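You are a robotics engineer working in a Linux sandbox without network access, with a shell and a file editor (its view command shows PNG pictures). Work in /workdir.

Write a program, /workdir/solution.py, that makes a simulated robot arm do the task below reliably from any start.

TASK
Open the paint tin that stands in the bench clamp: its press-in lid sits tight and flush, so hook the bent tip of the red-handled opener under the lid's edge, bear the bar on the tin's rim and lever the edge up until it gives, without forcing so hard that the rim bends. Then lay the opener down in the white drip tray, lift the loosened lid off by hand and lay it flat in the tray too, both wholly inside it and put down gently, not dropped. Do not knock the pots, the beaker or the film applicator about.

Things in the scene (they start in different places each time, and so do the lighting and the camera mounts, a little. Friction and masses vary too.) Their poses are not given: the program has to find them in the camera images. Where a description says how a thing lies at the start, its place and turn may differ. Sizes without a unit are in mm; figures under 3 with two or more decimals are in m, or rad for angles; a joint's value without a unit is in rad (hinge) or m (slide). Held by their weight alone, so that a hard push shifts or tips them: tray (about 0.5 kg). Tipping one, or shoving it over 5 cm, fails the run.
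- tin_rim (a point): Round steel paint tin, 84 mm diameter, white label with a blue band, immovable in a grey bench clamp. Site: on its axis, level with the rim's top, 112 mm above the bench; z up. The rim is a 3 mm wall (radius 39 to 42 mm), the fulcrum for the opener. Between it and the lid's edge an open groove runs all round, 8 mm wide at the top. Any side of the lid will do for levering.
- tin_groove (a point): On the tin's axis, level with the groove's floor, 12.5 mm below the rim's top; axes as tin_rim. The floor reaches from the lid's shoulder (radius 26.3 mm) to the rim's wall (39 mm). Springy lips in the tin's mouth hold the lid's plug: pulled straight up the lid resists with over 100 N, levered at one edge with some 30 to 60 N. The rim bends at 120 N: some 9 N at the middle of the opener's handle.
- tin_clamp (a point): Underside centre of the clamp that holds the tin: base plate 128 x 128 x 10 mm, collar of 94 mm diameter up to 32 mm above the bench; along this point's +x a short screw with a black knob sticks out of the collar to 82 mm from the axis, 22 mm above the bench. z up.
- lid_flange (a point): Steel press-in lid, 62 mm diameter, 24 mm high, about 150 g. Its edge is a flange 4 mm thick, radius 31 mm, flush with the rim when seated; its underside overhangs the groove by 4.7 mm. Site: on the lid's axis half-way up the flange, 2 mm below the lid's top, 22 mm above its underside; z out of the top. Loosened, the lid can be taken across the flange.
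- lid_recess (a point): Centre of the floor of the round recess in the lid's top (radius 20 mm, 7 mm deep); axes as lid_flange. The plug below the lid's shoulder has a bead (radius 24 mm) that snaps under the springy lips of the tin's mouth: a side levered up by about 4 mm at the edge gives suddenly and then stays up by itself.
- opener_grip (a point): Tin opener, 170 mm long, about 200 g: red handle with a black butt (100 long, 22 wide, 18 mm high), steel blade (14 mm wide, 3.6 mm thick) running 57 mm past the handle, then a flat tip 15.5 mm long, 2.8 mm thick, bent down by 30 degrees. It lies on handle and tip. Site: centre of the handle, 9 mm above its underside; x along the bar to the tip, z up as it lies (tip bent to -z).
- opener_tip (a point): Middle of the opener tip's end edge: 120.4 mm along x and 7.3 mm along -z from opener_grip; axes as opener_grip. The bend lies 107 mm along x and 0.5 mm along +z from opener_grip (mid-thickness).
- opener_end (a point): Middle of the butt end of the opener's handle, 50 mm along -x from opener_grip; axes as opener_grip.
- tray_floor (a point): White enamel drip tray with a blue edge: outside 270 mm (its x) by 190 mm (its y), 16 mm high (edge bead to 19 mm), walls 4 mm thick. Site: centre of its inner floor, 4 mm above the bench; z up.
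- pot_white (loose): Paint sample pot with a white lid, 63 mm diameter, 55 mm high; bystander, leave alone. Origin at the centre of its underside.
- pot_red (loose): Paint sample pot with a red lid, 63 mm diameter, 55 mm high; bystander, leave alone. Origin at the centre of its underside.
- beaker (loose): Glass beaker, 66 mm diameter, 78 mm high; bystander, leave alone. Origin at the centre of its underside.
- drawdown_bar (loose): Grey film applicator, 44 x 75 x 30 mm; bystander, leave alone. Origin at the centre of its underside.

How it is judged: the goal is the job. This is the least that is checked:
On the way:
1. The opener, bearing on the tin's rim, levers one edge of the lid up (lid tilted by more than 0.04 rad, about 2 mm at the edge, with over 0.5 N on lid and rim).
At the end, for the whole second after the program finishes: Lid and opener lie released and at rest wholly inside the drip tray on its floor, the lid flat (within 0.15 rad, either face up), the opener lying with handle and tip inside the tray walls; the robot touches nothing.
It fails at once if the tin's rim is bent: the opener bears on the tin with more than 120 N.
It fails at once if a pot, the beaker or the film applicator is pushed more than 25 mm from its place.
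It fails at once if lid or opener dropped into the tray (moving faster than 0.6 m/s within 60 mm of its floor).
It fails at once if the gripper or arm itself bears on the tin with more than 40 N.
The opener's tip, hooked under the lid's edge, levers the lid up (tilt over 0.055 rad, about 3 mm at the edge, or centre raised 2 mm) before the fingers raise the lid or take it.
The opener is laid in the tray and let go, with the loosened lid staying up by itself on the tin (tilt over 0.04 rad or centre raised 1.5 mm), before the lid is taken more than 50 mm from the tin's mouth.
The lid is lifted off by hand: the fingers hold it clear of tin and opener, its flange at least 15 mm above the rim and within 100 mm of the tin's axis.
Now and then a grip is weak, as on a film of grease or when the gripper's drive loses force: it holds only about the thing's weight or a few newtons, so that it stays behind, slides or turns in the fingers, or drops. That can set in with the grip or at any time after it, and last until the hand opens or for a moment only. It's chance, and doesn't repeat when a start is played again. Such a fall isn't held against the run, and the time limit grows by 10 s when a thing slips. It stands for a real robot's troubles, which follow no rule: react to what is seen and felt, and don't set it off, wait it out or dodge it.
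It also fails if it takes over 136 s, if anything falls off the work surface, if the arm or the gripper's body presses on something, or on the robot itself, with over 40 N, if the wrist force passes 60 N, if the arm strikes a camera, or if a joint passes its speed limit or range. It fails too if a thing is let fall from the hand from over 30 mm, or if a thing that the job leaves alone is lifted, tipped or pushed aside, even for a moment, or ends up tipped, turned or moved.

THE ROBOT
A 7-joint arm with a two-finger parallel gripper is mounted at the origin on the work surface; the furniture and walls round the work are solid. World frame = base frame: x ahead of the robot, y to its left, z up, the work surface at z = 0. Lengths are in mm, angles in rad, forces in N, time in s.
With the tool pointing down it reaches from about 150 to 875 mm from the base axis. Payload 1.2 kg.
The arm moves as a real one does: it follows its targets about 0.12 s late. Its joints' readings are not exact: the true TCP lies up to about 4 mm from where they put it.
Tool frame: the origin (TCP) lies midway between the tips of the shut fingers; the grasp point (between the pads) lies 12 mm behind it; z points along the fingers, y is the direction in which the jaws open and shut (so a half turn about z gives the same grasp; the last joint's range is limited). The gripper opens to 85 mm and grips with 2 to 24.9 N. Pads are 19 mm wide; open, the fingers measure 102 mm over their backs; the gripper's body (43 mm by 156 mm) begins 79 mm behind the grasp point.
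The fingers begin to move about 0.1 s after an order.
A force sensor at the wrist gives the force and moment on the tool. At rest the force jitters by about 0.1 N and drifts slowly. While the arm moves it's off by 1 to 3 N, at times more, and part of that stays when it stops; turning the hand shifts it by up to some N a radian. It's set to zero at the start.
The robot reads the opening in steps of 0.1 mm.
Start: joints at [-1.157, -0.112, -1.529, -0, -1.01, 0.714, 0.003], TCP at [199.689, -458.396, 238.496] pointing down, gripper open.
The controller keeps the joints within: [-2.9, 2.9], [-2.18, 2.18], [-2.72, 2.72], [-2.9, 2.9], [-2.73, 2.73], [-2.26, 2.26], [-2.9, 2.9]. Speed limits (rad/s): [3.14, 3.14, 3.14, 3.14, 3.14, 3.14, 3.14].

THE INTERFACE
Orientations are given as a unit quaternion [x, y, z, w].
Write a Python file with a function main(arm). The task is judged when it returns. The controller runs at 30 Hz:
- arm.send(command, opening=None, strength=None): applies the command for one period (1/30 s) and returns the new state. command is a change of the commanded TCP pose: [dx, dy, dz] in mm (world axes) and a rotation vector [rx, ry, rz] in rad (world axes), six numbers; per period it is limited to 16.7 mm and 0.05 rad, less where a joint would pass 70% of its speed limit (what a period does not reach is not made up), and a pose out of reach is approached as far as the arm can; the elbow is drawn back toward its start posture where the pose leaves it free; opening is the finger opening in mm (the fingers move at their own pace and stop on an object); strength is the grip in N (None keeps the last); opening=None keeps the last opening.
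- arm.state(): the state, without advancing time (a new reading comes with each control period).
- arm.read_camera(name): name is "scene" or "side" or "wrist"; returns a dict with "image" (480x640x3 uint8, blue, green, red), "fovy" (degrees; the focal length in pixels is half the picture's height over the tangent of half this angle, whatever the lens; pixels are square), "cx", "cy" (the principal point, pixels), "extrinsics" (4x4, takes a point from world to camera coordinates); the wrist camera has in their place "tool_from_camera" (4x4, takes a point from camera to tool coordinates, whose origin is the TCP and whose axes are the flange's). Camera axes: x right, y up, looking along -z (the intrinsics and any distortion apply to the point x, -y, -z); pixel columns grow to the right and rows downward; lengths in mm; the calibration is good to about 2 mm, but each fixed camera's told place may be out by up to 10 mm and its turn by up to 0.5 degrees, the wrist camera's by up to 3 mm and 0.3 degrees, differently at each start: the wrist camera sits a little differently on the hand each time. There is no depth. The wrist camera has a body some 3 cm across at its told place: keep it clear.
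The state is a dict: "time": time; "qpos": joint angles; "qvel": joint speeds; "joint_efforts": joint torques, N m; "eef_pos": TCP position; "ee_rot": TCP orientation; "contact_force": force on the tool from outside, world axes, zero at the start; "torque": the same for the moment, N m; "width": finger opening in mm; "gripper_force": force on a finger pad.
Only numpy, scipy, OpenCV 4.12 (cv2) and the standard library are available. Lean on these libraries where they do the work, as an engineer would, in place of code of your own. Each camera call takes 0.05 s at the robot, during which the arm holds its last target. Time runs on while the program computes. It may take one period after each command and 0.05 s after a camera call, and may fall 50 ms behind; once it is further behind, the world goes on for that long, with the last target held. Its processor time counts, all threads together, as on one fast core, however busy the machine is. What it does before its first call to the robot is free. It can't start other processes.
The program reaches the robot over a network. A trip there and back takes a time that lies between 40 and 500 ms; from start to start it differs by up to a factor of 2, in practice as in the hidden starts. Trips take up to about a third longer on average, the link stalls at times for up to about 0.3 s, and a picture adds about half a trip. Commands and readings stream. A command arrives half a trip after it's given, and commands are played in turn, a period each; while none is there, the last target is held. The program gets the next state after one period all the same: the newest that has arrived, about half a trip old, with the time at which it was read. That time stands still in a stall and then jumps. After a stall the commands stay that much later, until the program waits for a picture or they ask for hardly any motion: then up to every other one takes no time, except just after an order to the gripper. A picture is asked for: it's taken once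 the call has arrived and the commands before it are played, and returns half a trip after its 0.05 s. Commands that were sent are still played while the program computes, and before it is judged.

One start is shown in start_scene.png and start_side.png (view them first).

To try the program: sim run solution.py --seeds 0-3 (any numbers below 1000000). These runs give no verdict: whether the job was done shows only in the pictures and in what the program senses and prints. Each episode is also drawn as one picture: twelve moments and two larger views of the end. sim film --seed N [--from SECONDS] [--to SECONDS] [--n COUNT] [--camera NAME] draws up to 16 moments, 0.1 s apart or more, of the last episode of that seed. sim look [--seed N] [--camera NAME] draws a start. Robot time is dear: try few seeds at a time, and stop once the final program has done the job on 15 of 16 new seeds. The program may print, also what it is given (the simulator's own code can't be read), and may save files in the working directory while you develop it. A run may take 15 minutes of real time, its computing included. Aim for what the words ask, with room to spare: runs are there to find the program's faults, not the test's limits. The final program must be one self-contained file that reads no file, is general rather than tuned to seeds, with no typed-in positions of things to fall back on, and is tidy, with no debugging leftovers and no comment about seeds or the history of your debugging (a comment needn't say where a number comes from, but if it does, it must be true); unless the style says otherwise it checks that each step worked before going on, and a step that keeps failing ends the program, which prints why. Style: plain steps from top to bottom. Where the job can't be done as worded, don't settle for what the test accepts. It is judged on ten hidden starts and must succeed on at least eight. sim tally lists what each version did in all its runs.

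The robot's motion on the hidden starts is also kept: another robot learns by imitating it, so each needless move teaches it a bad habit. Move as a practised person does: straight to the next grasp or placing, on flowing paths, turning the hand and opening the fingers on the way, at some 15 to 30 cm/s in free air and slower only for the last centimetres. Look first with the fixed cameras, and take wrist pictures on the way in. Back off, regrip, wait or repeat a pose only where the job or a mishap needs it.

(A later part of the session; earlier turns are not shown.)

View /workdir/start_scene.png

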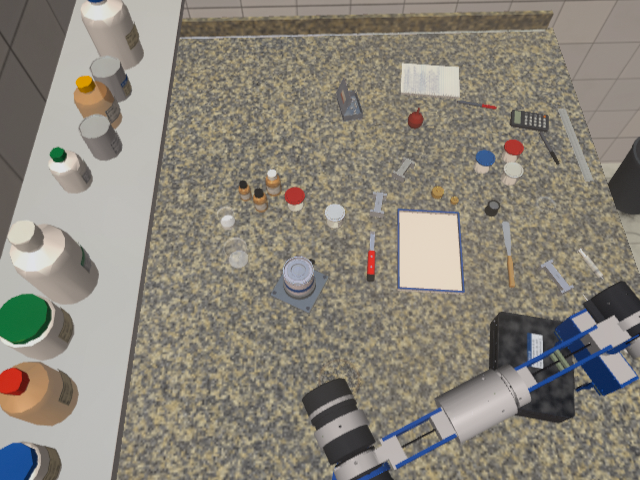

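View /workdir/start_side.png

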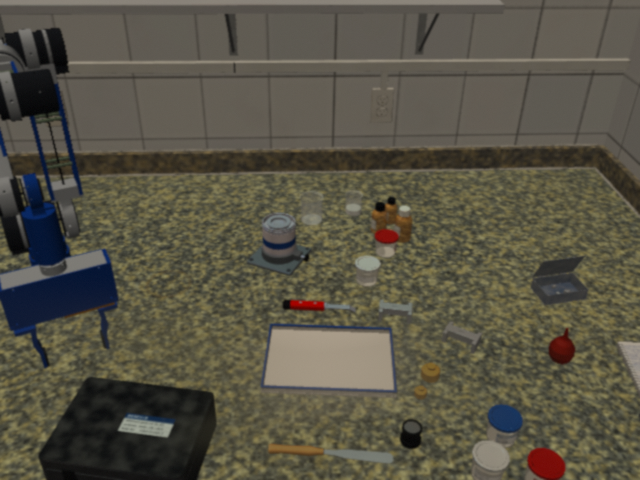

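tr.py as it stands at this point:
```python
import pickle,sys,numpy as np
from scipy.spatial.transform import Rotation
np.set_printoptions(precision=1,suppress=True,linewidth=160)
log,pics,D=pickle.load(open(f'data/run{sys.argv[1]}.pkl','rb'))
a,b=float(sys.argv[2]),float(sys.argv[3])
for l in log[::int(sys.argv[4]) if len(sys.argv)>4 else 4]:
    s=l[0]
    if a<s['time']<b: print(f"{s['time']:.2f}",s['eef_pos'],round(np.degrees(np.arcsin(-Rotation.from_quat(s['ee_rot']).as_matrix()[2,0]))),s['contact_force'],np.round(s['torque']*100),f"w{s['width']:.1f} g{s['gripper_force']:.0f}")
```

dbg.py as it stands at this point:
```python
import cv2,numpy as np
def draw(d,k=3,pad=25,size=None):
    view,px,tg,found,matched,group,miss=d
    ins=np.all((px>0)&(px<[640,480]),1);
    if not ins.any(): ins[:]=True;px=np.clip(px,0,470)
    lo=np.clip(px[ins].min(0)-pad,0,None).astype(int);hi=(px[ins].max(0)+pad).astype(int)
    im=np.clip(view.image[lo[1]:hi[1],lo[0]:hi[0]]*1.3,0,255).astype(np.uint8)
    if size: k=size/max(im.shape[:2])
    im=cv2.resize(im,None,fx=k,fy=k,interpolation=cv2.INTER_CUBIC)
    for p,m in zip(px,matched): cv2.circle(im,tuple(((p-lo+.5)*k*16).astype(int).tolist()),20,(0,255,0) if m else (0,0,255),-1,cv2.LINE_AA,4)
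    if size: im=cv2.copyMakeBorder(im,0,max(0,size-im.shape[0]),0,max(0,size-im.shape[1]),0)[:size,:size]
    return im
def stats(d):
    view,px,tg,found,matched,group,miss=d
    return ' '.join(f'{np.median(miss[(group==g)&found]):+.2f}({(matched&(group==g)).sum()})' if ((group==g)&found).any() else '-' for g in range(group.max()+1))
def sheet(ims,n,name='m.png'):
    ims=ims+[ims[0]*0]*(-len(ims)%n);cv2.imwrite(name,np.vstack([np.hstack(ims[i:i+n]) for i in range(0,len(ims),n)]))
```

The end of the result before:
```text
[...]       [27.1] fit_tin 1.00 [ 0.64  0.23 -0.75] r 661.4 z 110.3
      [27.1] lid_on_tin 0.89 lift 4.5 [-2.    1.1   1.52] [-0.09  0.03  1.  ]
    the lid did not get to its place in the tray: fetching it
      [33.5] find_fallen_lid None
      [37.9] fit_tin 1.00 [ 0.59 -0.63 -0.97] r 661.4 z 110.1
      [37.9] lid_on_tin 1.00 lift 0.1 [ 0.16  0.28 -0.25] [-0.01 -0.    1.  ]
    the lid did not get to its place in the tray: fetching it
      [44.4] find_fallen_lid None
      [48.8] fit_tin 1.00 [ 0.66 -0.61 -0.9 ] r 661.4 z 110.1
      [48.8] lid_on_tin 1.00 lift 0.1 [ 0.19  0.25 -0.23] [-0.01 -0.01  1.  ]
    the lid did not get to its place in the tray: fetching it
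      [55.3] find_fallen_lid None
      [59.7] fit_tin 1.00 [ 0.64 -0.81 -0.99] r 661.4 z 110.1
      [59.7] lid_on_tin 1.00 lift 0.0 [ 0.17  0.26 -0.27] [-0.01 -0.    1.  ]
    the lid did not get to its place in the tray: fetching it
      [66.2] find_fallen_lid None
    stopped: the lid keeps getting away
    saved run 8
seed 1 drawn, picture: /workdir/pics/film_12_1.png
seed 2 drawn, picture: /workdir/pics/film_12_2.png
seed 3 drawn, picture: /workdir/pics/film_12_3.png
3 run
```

```bash
cd /workdir; python3 tr.py 7 22.3 25 2; echo; python3 tr.py 7 32.8 35.5 2; echo; python3 tr.py 8 23.3 26 2; echo; python3 tr.py 8 28.2 30.5 2; echo;  python3 tr.py 6 22.3 24.5 2; python3 - <<'E'
import pickle,cv2,numpy as np
from dbg import *
ims=[]
for r,idx in((7,(5,7,8)),(8,(5,6,8))):
  log,pics,D=pickle.load(open(f'data/run{r}.pkl','rb'))
  ims+=[cv2.resize(pics[i][1]['image'][150:400,220:520],None,fx=2,fy=2,interpolation=cv2.INTER_CUBIC) for i in idx]
sheet(ims,3)
E
```

View /workdir/m.png

```text
22.34 [672.  154.1 145.5] 0 [0.4 0.4 0.5] [ 1. -0.  0.] w72.0 g0
22.41 [672.1 154.1 138. ] 0 [-0.1 -0.3  0.7] [1. 0. 0.] w72.0 g0
22.48 [672.3 154.1 131.1] 0 [-0.2  0.5  0. ] [ 1. -0.  1.] w72.0 g0
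22.54 [672.4 154.2 125.3] 0 [-0.1 -0.1 -0.1] [ 1.  0. -3.] w72.0 g0
22.59 [672.4 154.2 121.6] 0 [ 0.1 -0.1 -0.1] [ 1. -0.  1.] w72.0 g0
22.66 [672.2 154.1 117.8] 0 [-0.1  0.3 -0.1] [1. 0. 0.] w72.0 g0
22.74 [672.  154.1 114.2] 0 [-0.2  0.2  0.3] [ 1. -0. -0.] w72.0 g0
22.81 [671.8 154.1 112.2] 0 [-0.1  0.5 -0.1] [ 1.  0. -0.] w72.0 g0
22.91 [671.7 154.2 110.6] 0 [-0.3  0.3  0. ] [1. 0. 0.] w72.0 g0
22.98 [671.8 154.2 110.5] 0 [0.1 0.2 2. ] [3. 2. 0.] w72.0 g1
23.02 [671.9 154.3 110.5] 0 [-0.2  1.2  1.9] [14.  4.  0.] w70.6 g1
23.08 [672.1 154.8 110.5] 0 [-0.   0.6  0.6] [2. 0. 0.] w64.0 g0
23.15 [672.  155.6 110.5] 0 [-0.1 -0.5  1.1] [-18.  -4.   1.] w60.8 g25
23.24 [672.  155.6 110.5] 0 [-0.3 -0.1  1.4] [-10.  -2.   1.] w60.8 g25
23.31 [672.  155.6 110.5] 0 [-0.3  0.9  1.7] [12.  3. -0.] w60.8 g25
23.38 [672.  155.6 110.5] 0 [-0.2  0.6  1.9] [7. 1. 1.] w60.8 g25
23.44 [672.  155.6 110.5] 0 [-0.3  0.1  2.2] [-1. -1.  1.] w60.8 g25
23.46 [672.  155.6 110.5] 0 [-0.3  0.2  2.2] [-0. -1.  0.] w60.8 g25
23.46 [672.  155.6 110.5] 0 [-0.3  0.2  2.2] [-0. -1.  0.] w60.8 g25
23.52 [672.  155.6 110.5] 0 [-0.3  0.2  2.8] [ 2. -1.  1.] w60.8 g26
23.59 [672.  155.6 110.4] 0 [0.2 0.3 3.4] [-3. -1.  0.] w62.2 g2
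23.75 [672.2 149.2 110.5] 0 [ 0.4 -0.4  5.7] [18. -0.  0.] w76.5 g3
23.84 [672.1 148.5 110.6] 0 [-0.3 -1.   6.1] [11.  2.  0.] w77.7 g3
23.91 [672.1 148.5 110.6] 0 [-0.  -1.9  6.2] [-14.  -4.  -0.] w77.9 g3
23.96 [672.  148.  110.7] 0 [ 0.9 -3.7  4.3] [-56. -12.   0.] w79.5 g2
24.02 [669.  148.9 111.3] 0 [ 0.3 -0.7 -1.3] [-6. -7.  1.] w83.2 g0
24.06 [665.4 150.2 113.2] -1 [-0.5  1.5 -1.4] [13.  3.  2.] w83.9 g0
24.12 [662.1 150.3 120.5] -1 [ 0.5  0.6 -0.4] [-3. -0.  0.] w84.5 g0
24.18 [659.  145.2 129.7] 0 [1.7 1.9 1. ] [ 9. -8.  0.] w84.6 g0
24.27 [647.7 129.7 136.9] 0 [ 0.2  0.6 -0.3] [ 2. -2.  0.] w84.6 g0
24.33 [637.2 115.7 140.5] 0 [-0.7  0.2  0.9] [ 1. -1.  0.] w84.6 g0
24.42 [623.5  97.4 144. ] 0 [-0.5  0.1 -0. ] [0. 0. 0.] w84.6 g0
24.48 [612.4  82.6 146.6] 0 [-0.   0.4  1.2] [0. 1. 0.] w84.6 g0
24.57 [597.1  62.2 150.1] 0 [ 0.4 -0.2 -0.2] [ 1. -0.  0.] w84.6 g0
24.64 [586.   47.4 152.7] 0 [ 0.6 -0.4 -0. ] [1. 0. 0.] w84.6 g0
24.66 [583.2  43.7 153.3] 0 [ 0.4  0.1 -0.1] [ 1. -0. -0.] w84.6 g0
24.70 [576.3  34.4 154.9] 0 [-0.6 -0.8 -1.3] [ 0. -1. -0.] w84.6 g0
24.77 [565.2  19.6 157.5] 0 [ 0.3  0.8 -0.7] [0. 0. 1.] w84.6 g0
24.81 [558.3  10.3 159.1] 0 [ 0.1  1.2 -0.6] [ 1. -0. -0.] w84.6 g0
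24.86 [549.9  -0.8 161. ] 0 [-0.2  0.5 -0. ] [ 0. -0. -0.] w84.6 g0
24.93 [538.8 -15.6 163.6] 0 [-0.2  1.4 -0.7] [0. 0. 0.] w84.6 g0

32.82 [672.2 152.7 147.9] 0 [-0.2  0.9  0.3] [ 1.  0. -0.] w72.0 g0
32.88 [672.4 152.8 141.5] 0 [-1.   0.4 -0.2] [1. 0. 0.] w72.0 g0
32.93 [672.6 152.8 135.3] 0 [-0.8 -0.  -0.4] [ 1.  0. -0.] w72.0 g0
33.00 [672.7 152.8 129. ] 0 [0.1 0.5 0. ] [ 1. -0.  0.] w72.0 g0
33.08 [673.  152.9 122.8] 0 [-0.6  0.2 -0.2] [0. 0. 1.] w72.0 g0
33.15 [672.9 152.9 118.8] 0 [-0.3  0.1  0.1] [ 1. -1.  0.] w72.0 g0
33.22 [672.6 152.8 115.7] 0 [ 0.1  0.3 -0.3] [ 1.  0. -0.] w72.0 g0
33.28 [672.4 152.8 113.4] 0 [-0.1  0.6 -0.4] [ 1. -0.  1.] w72.0 g0
33.35 [672.2 152.7 111.8] 0 [0.2 0.4 0. ] [0. 0. 0.] w72.0 g0
33.42 [672.1 152.7 111. ] 0 [ 0.   0.3 -0. ] [0. 0. 0.] w72.0 g0
33.48 [672.  152.7 110.7] 0 [-0.1  0.5  0. ] [1. 1. 1.] w70.6 g0
33.49 [672.  152.7 110.6] 0 [-0.1  0.5 -0. ] [ 0. -0. -0.] w69.2 g0
33.56 [672.6 155.1 110.8] 0 [-0.3  3.3  0.8] [43. 12.  3.] w62.0 g3
33.62 [672.4 155.8 110.8] 0 [ 0.2 -0.5  0.7] [-27.  -7.  -0.] w60.2 g26
33.65 [672.4 155.7 110.7] 0 [-0.1  1.1  0.9] [ 8.  2. -0.] w60.1 g26
33.72 [672.4 155.5 110.6] 0 [-0.3  0.8  0.3] [10.  1.  0.] w60.1 g26
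33.89 [672.4 155.5 110.6] 0 [-0.3  2.1  0.8] [37.  0.  5.] w60.1 g26
33.92 [672.4 155.5 110.6] 0 [-0.2  2.6  0.5] [41.  1.  5.] w60.1 g26
33.96 [672.4 155.5 110.6] 0 [-0.1  2.5  0.7] [47.  0.  6.] w60.1 g26
34.02 [672.4 155.4 110.6] 0 [0.2 3.2 0.8] [57. -2.  7.] w60.1 g26
34.14 [672.3 155.3 110.6] 0 [0.2 4.3 1.1] [74. -5.  7.] w60.1 g27
34.21 [672.4 155.3 110.6] 0 [0.4 4.6 1.1] [82. -6.  8.] w60.1 g27
34.29 [672.3 155.3 110.6] 0 [0.5 5.2 1.4] [92. -9.  8.] w60.1 g27
34.36 [672.4 155.2 110.6] 0 [0.6 5.5 1.3] [101. -12.   8.] w60.1 g27
34.42 [672.3 155.2 110.6] 0 [0.7 5.7 1.3] [104. -17.   4.] w60.1 g27
34.47 [672.3 155.2 110.6] 0 [1.2 5.9 0.9] [105. -22.   5.] w60.1 g27
34.47 [672.3 155.2 110.6] 0 [1.2 5.9 0.9] [105. -22.   5.] w60.1 g27
34.57 [670.9 158.  111.4] 0 [-2.6 13.5  4.9] [257.   9.  -1.] w51.5 g7
34.63 [671.4 165.5 113.2] 0 [-2.6 20.6  4.8] [381.  42.   1.] w34.2 g10
34.74 [672.8 172.6 123.1] 0 [-3.3 20.  10.3] [333.  52.  -3.] w8.3 g23
34.81 [674.3 169.6 130.6] 1 [-0.3 14.   9.4] [265.  23.  -4.] w4.6 g22
34.83 [674.5 168.9 132. ] 1 [-0.1 13.1  8. ] [231.  14.  -4.] w4.0 g21
34.89 [673.8 165.9 136.9] 1 [-0.3 11.5  7.7] [202.  -2.  -6.] w2.9 g21
34.96 [673.5 160.1 143.2] 1 [0.8 9.7 8. ] [163. -16.  -7.] w1.8 g20
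35.04 [671.5 147.9 151.7] 1 [1.  8.  7.7] [143. -27.  -4.] w1.0 g21
35.11 [670.2 134.2 157.4] 1 [ 2.6  6.  10.1] [ 96. -52.  -4.] w0.6 g17
35.20 [655.1 103.6 155.8] 0 [-0.3  1.2 -0.9] [ 3. -0. -1.] w0.5 g0
35.27 [643.8  82.5 150.5] -1 [ 0.1 -0.5 -0.4] [1. 1. 0.] w0.9 g0
35.37 [636.9  56.2 149.4] -1 [-0.8  0.5  0.3] [-3.  0.  1.] w10.5 g0
35.42 [632.4  48.4 148.9] -1 [-2.2 -0.1  0. ] [-8.  9.  0.] w16.6 g0
35.43 [632.   46.9 148.8] -1 [-1.4 -0.5 -0.2] [-11.   6.   1.] w18.8 g0

23.34 [625.1 226.4 136.9] 0 [ 0.4 -0.9 -0.1] [0. 1. 0.] w72.0 g0
23.41 [625.2 226.8 130.4] 0 [-0.3 -0.4 -0.5] [2. 1. 3.] w72.0 g0
23.48 [625.2 227.2 125.3] 0 [-0.3  0.1 -0.3] [ 1.  1. -1.] w72.0 g0
23.53 [625.3 227.5 121.6] 0 [-0.4 -0.1 -0.3] [ 1.  0. -0.] w72.0 g0
23.60 [625.1 227.8 118.1] 0 [-0.2 -0.2 -0.4] [1. 0. 1.] w72.0 g0
23.66 [624.7 228.1 115.6] 0 [-0.3 -0.1  0.1] [ 1.  1. -0.] w72.0 g0
23.72 [624.3 228.3 113.6] 0 [-0.7  0.1 -0.4] [ 1.  1. -0.] w72.0 g0
23.78 [624.  228.6 112.1] 0 [-0.7  0.  -0.3] [2. 1. 0.] w72.0 g0
23.88 [623.7 228.9 111.2] 0 [-0.8  0.1 -0. ] [1. 1. 0.] w72.0 g0
23.94 [623.6 229.1 111. ] 0 [-0.5  0.2  0.1] [ 1.  1. -0.] w71.8 g0
24.01 [623.5 229.2 111. ] 0 [-0.5  0.1  0.1] [ 1.  1. -1.] w66.7 g0
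24.07 [623.  229.7 111. ] 0 [-0.2 -0.7 -0. ] [-13.  -4.  -0.] w60.9 g27
24.11 [623.  229.8 111. ] 0 [-0.3 -0.9  0.7] [-15.  -5.   0.] w60.8 g27
24.11 [623.  229.8 111. ] 0 [-0.3 -0.9  0.7] [-15.  -5.   0.] w60.8 g27
24.16 [623.  229.8 111. ] 0 [-0.3 -1.   0.5] [-15.  -5.   0.] w60.8 g27
24.23 [623.  229.7 111. ] 0 [-1.2  0.3  0.7] [12.  6. -0.] w60.8 g27
24.38 [623.  229.8 111. ] 0 [-1.  -0.2  1.2] [-6.  7. -0.] w60.8 g27
24.43 [623.  229.8 111. ] 0 [-1.4 -0.2  1.5] [-1. 10. -0.] w60.8 g27
24.50 [623.  229.8 111. ] 0 [-1.3 -0.1  1.5] [-3. 12.  0.] w60.8 g27
24.62 [623.  229.8 111. ] 0 [-1.3 -0.1  1.9] [-1. 14. -0.] w60.8 g27
24.68 [623.  229.8 111. ] 0 [-1.4 -0.3  1.7] [-2. 14.  0.] w60.8 g27
24.73 [623.  229.8 111. ] 0 [-1.5 -0.1  1.8] [-3. 13.  0.] w60.8 g27
24.79 [623.  229.7 111. ] 0 [-1.5 -0.2  1.9] [-1. 11. -0.] w60.8 g27
24.86 [623.  229.7 111. ] 0 [-1.   0.2  1.7] [3. 8. 0.] w60.8 g27
24.95 [623.  229.7 111. ] 0 [-0.7  0.4  0.8] [10.  3. -0.] w60.8 g27
25.01 [623.1 229.1 112. ] 0 [-1.2 -0.4  9.3] [-70. -79.   0.] w57.8 g16
25.06 [624.5 224.5 115. ] 0 [ 1.9 -3.5  0.3] [-96. -51.   0.] w44.7 g3
25.12 [626.1 218.9 120.9] 0 [ 2.2 -6.3  0.8] [-123.  -68.    1.] w27.4 g4
25.20 [628.9 219.  132.1] 0 [ 2.2 -3.4  3.2] [-69. -47.   0.] w8.7 g2
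25.27 [626.4 219.4 139.6] 0 [ 0.9 -0.7 -0. ] [ -9. -11.  -0.] w2.2 g0
25.32 [622.9 219.5 143.5] 0 [-1.4  1.6  0.3] [16.  7.  0.] w0.8 g0
25.38 [620.6 215.3 149.3] 0 [-0.7  2.7  0.2] [20.  8. -1.] w0.5 g0
25.45 [623.7 200.4 154.2] 0 [-0.4  0.1  1.1] [-1. -2. -1.] w0.5 g0
25.54 [626.4 177.3 155.9] 0 [ 0.8 -0.9  0.1] [-6. -4.  0.] w0.5 g0
25.61 [624.7 165.5 155.5] 0 [-0.6 -0.2 -0. ] [-1.  0. -1.] w0.5 g0
25.68 [623.6 151.6 155.3] 0 [-0.6  0.9  0.7] [13.  4.  0.] w1.4 g0
25.74 [624.1 132.7 155.1] 0 [-1.   1.  -0.3] [1. 1. 0.] w7.5 g0
25.81 [625.  113.1 154.6] 0 [ 0.9 -3.5  0.3] [-31.  -7.  -0.] w15.6 g0
25.88 [624.3 107.8 153.9] 0 [-0.9 -0.7 -0. ] [-4.  2. -0.] w24.1 g0
25.94 [624.2 110.5 153.4] 0 [-0.3 -1.2 -1. ] [-3. -1.  0.] w32.7 g0

28.27 [621.7 226.  125.1] 0 [-0.9 -0.2 -0.4] [ 2.  1. -0.] w72.0 g0
28.32 [621.6 226.2 121.9] 0 [-0.4  0.1  0.1] [1. 0. 0.] w72.0 g0
28.38 [621.4 226.4 118.9] 0 [-0.4  0.   0. ] [ 1.  1. -0.] w72.0 g0
28.45 [620.8 226.5 116. ] 0 [-0.1  0.4 -0.5] [ 1.  0. -0.] w72.0 g0
28.53 [620.1 226.7 113.3] 0 [-0.4  0.1 -0.4] [ 1.  1. -0.] w72.0 g0
28.60 [619.8 227.  112.1] 0 [-0.2  0.  -0.3] [ 2.  1. -0.] w72.0 g0
28.65 [619.5 227.2 111.7] 0 [-0.4 -0.1 -0.6] [ 1.  0. -0.] w71.5 g0
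28.72 [619.4 227.4 111.4] 0 [-0.4  0.2 -0.4] [ 1.  0. -1.] w65.9 g0
28.79 [619.9 226.8 111.5] 0 [ 0.1 -0.6  0.8] [-19.  -8.   0.] w56.9 g2
28.86 [620.6 222.9 111.2] 0 [ 0.3 -2.5 -0.2] [-50. -19.   6.] w48.3 g2
28.93 [620.4 219.1 110.9] 0 [ 1.  -8.   1.5] [-157.  -25.    2.] w39.8 g4
28.99 [620.5 225.7 110.8] 0 [ 1.4  0.5 -1.2] [  7. -13.   0.] w31.1 g0
29.06 [617.8 230.8 110.8] 0 [-0.4  0.4 -0.4] [3. 2. 0.] w22.5 g0
29.12 [616.3 231.6 110.6] 0 [-0.8 -0.5 -0.3] [-2.  6.  0.] w14.8 g0
29.18 [617.8 230.9 110.7] 0 [-0.6  0.3 -0.4] [ 1.  0. -1.] w6.2 g0
29.27 [619.1 229.8 110.7] 0 [-0.4 -0.   0.1] [ 1.  0. -0.] w1.0 g0
29.33 [619.1 228.7 110.6] 0 [-0.5 -0.4  0.1] [ 0.  1. -0.] w0.5 g0
29.38 [619.3 228.  110.7] 0 [-0.5  0.2  0.2] [1. 0. 0.] w0.5 g0
29.45 [619.5 227.2 110.6] 0 [-0.1  0.1 -0. ] [ 0. -0. -0.] w1.9 g0
29.52 [619.5 227.2 110.6] 0 [-0.3  0.1 -0.2] [ 2.  0. -0.] w8.4 g0
29.58 [619.3 227.5 110.6] 0 [-0.1  0.2 -0.2] [1. 0. 0.] w16.6 g0
29.65 [619.2 227.6 110.6] 0 [-0.2 -0.  -0.4] [ 1. -0.  0.] w25.2 g0
29.72 [619.1 227.7 110.6] 0 [-0.1  0.2 -0. ] [ 1.  1. -0.] w33.9 g0
29.78 [618.4 227.4 110.5] 0 [ 0.2  0.4 -0.3] [ 2. -2. -0.] w42.5 g0
29.84 [616.6 226.7 110.7] 0 [-0.   0.1 -0.9] [ 2. -2. -0.] w50.0 g0
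29.91 [613.8 225.4 114.3] -1 [ 1.  -0.3 -0.7] [ 1. -0.  0.] w58.7 g0
29.98 [611.8 223.9 123.3] 0 [-0.9  1.9  0.3] [18.  3. -0.] w67.4 g0
30.04 [608.9 215.  133.1] 0 [0.9 0.9 0.8] [ 4. -5. -0.] w76.0 g0
30.11 [601.8 202.2 139.1] 0 [0.2 0.8 0.5] [ 4. -1.  0.] w82.4 g0
30.15 [596.5 193.  141.6] 0 [-0.4  0.5 -0. ] [ 3. -0. -0.] w83.7 g0
30.22 [587.2 177.4 144.6] 0 [-0.7 -0.2  0.1] [1. 0. 0.] w84.4 g0
30.28 [577.8 161.4 147.2] 0 [-1.3 -0.6  0.1] [ 1. -0.  0.] w84.6 g0
30.40 [561.2 133.4 151.6] 0 [-0.8 -1.   0.5] [1. 0. 0.] w84.6 g0
30.44 [555.2 123.4 153.1] 0 [ 0.7 -0.7 -0.1] [ 1.  1. -0.] w84.6 g0
30.48 [549.3 113.3 154.7] 0 [-0.4 -0.8 -1.3] [1. 0. 0.] w84.6 g0

22.35 [671.6 123.  124.2] 0 [0.1 1.4 0.4] [ 2.  0. -4.] w72.0 g0
22.43 [671.8 123.5 119.1] 0 [0.5 1.6 0.1] [ 2.  0. -3.] w72.0 g0
22.48 [671.8 123.6 117. ] 0 [0.7 1.9 0.1] [ 2. -0. -3.] w72.0 g0
22.51 [671.6 123.6 115.6] 0 [0.2 1.5 0.2] [ 2.  0. -3.] w72.0 g0
22.64 [670.9 123.7 111.7] 0 [-0.   1.5  0.3] [ 3.  1. -3.] w72.0 g0
22.69 [670.8 123.8 111.1] 0 [0.5 1.6 0.3] [ 2.  0. -3.] w72.0 g0
22.77 [670.7 123.8 110.6] 0 [0.3 1.9 0.3] [ 2. -0. -3.] w71.5 g0
22.83 [670.5 124.  110.6] 0 [0.3 2.1 0.4] [ 6.  2. -3.] w65.9 g0
22.90 [669.9 124.9 110.6] 0 [0.7 1.2 0.8] [-15.  -3.  -3.] w60.8 g25
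22.97 [669.9 125.  110.6] 0 [0.2 1.1 1. ] [-14.   2.  -3.] w60.8 g25
23.02 [669.9 125.  110.6] 0 [0.2 1.5 1.2] [-15.   3.  -3.] w60.8 g25
23.10 [670.  125.  110.6] 0 [-0.4  1.6  1.3] [-6. 10. -3.] w61.0 g16
23.18 [670.  125.1 110.5] 0 [-0.2  1.9  1.7] [ 3. 12. -3.] w61.1 g15
23.23 [670.  125.1 110.5] 0 [-0.3  1.7  2.1] [ 1. 14. -4.] w61.1 g15
23.26 [670.1 125.1 110.5] 0 [-0.2  1.6  1.9] [-3. 14. -3.] w61.1 g15
23.33 [670.1 125.1 110.5] 0 [-0.6  2.   2.4] [ 4. 17. -3.] w61.1 g15
23.40 [670.1 125.1 110.5] 0 [-0.4  1.6  2.2] [ 1. 16. -3.] w61.1 g15
23.49 [670.1 125.1 110.5] 0 [-0.2  1.7  2.2] [ 3. 13. -3.] w61.1 g15
23.56 [670.  125.1 110.5] 0 [0.  2.  1.9] [ 5.  5. -3.] w61.1 g15
23.62 [670.  125.1 110.5] 0 [0.3 1.9 2.3] [ 6.  0. -3.] w61.1 g15
23.69 [670.  125.  110.6] 0 [ 1.4  2.7 -2.4] [ 16. -18.  -2.] w60.8 g25
23.77 [668.6 124.5 112.9] 0 [ 1.2  2.1 -1.8] [  3. -13.  -2.] w60.8 g25
23.84 [666.4 123.3 119.4] -1 [ 0.   1.4 -2.3] [ 1.  1. -3.] w60.8 g25
23.91 [666.7 122.6 128.4] -1 [-0.4  2.2 -1.9] [ 5.  2. -3.] w60.8 g25
23.93 [667.3 122.3 130.9] -1 [ 0.2  2.1 -1.7] [ 9.  2. -3.] w60.8 g25
23.99 [670.4 119.3 140.7] 0 [ 1.9  4.  -1.1] [ 11. -11.  -3.] w60.8 g25
24.08 [668.3 107.  150.5] 0 [-0.1  2.8 -2. ] [11.  1. -3.] w60.8 g25
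24.13 [667.1  96.6 154.5] 0 [-0.6  2.8 -0.3] [ 8.  2. -3.] w60.8 g25
24.24 [665.9  68.9 157.7] 0 [ 1.1  1.5 -1.4] [ 4. -6. -3.] w60.8 g25
24.28 [664.6  57.3 157.9] 0 [ 1.4  1.2 -1.3] [ 2. -3. -2.] w60.8 g25
24.37 [660.5  34.  157.7] 0 [ 0.7  1.4 -2. ] [ 2.  0. -4.] w60.8 g25
24.44 [657.   13.1 157.2] 0 [ 0.8  1.5 -1.2] [ 2.  1. -3.] w60.8 g25
```

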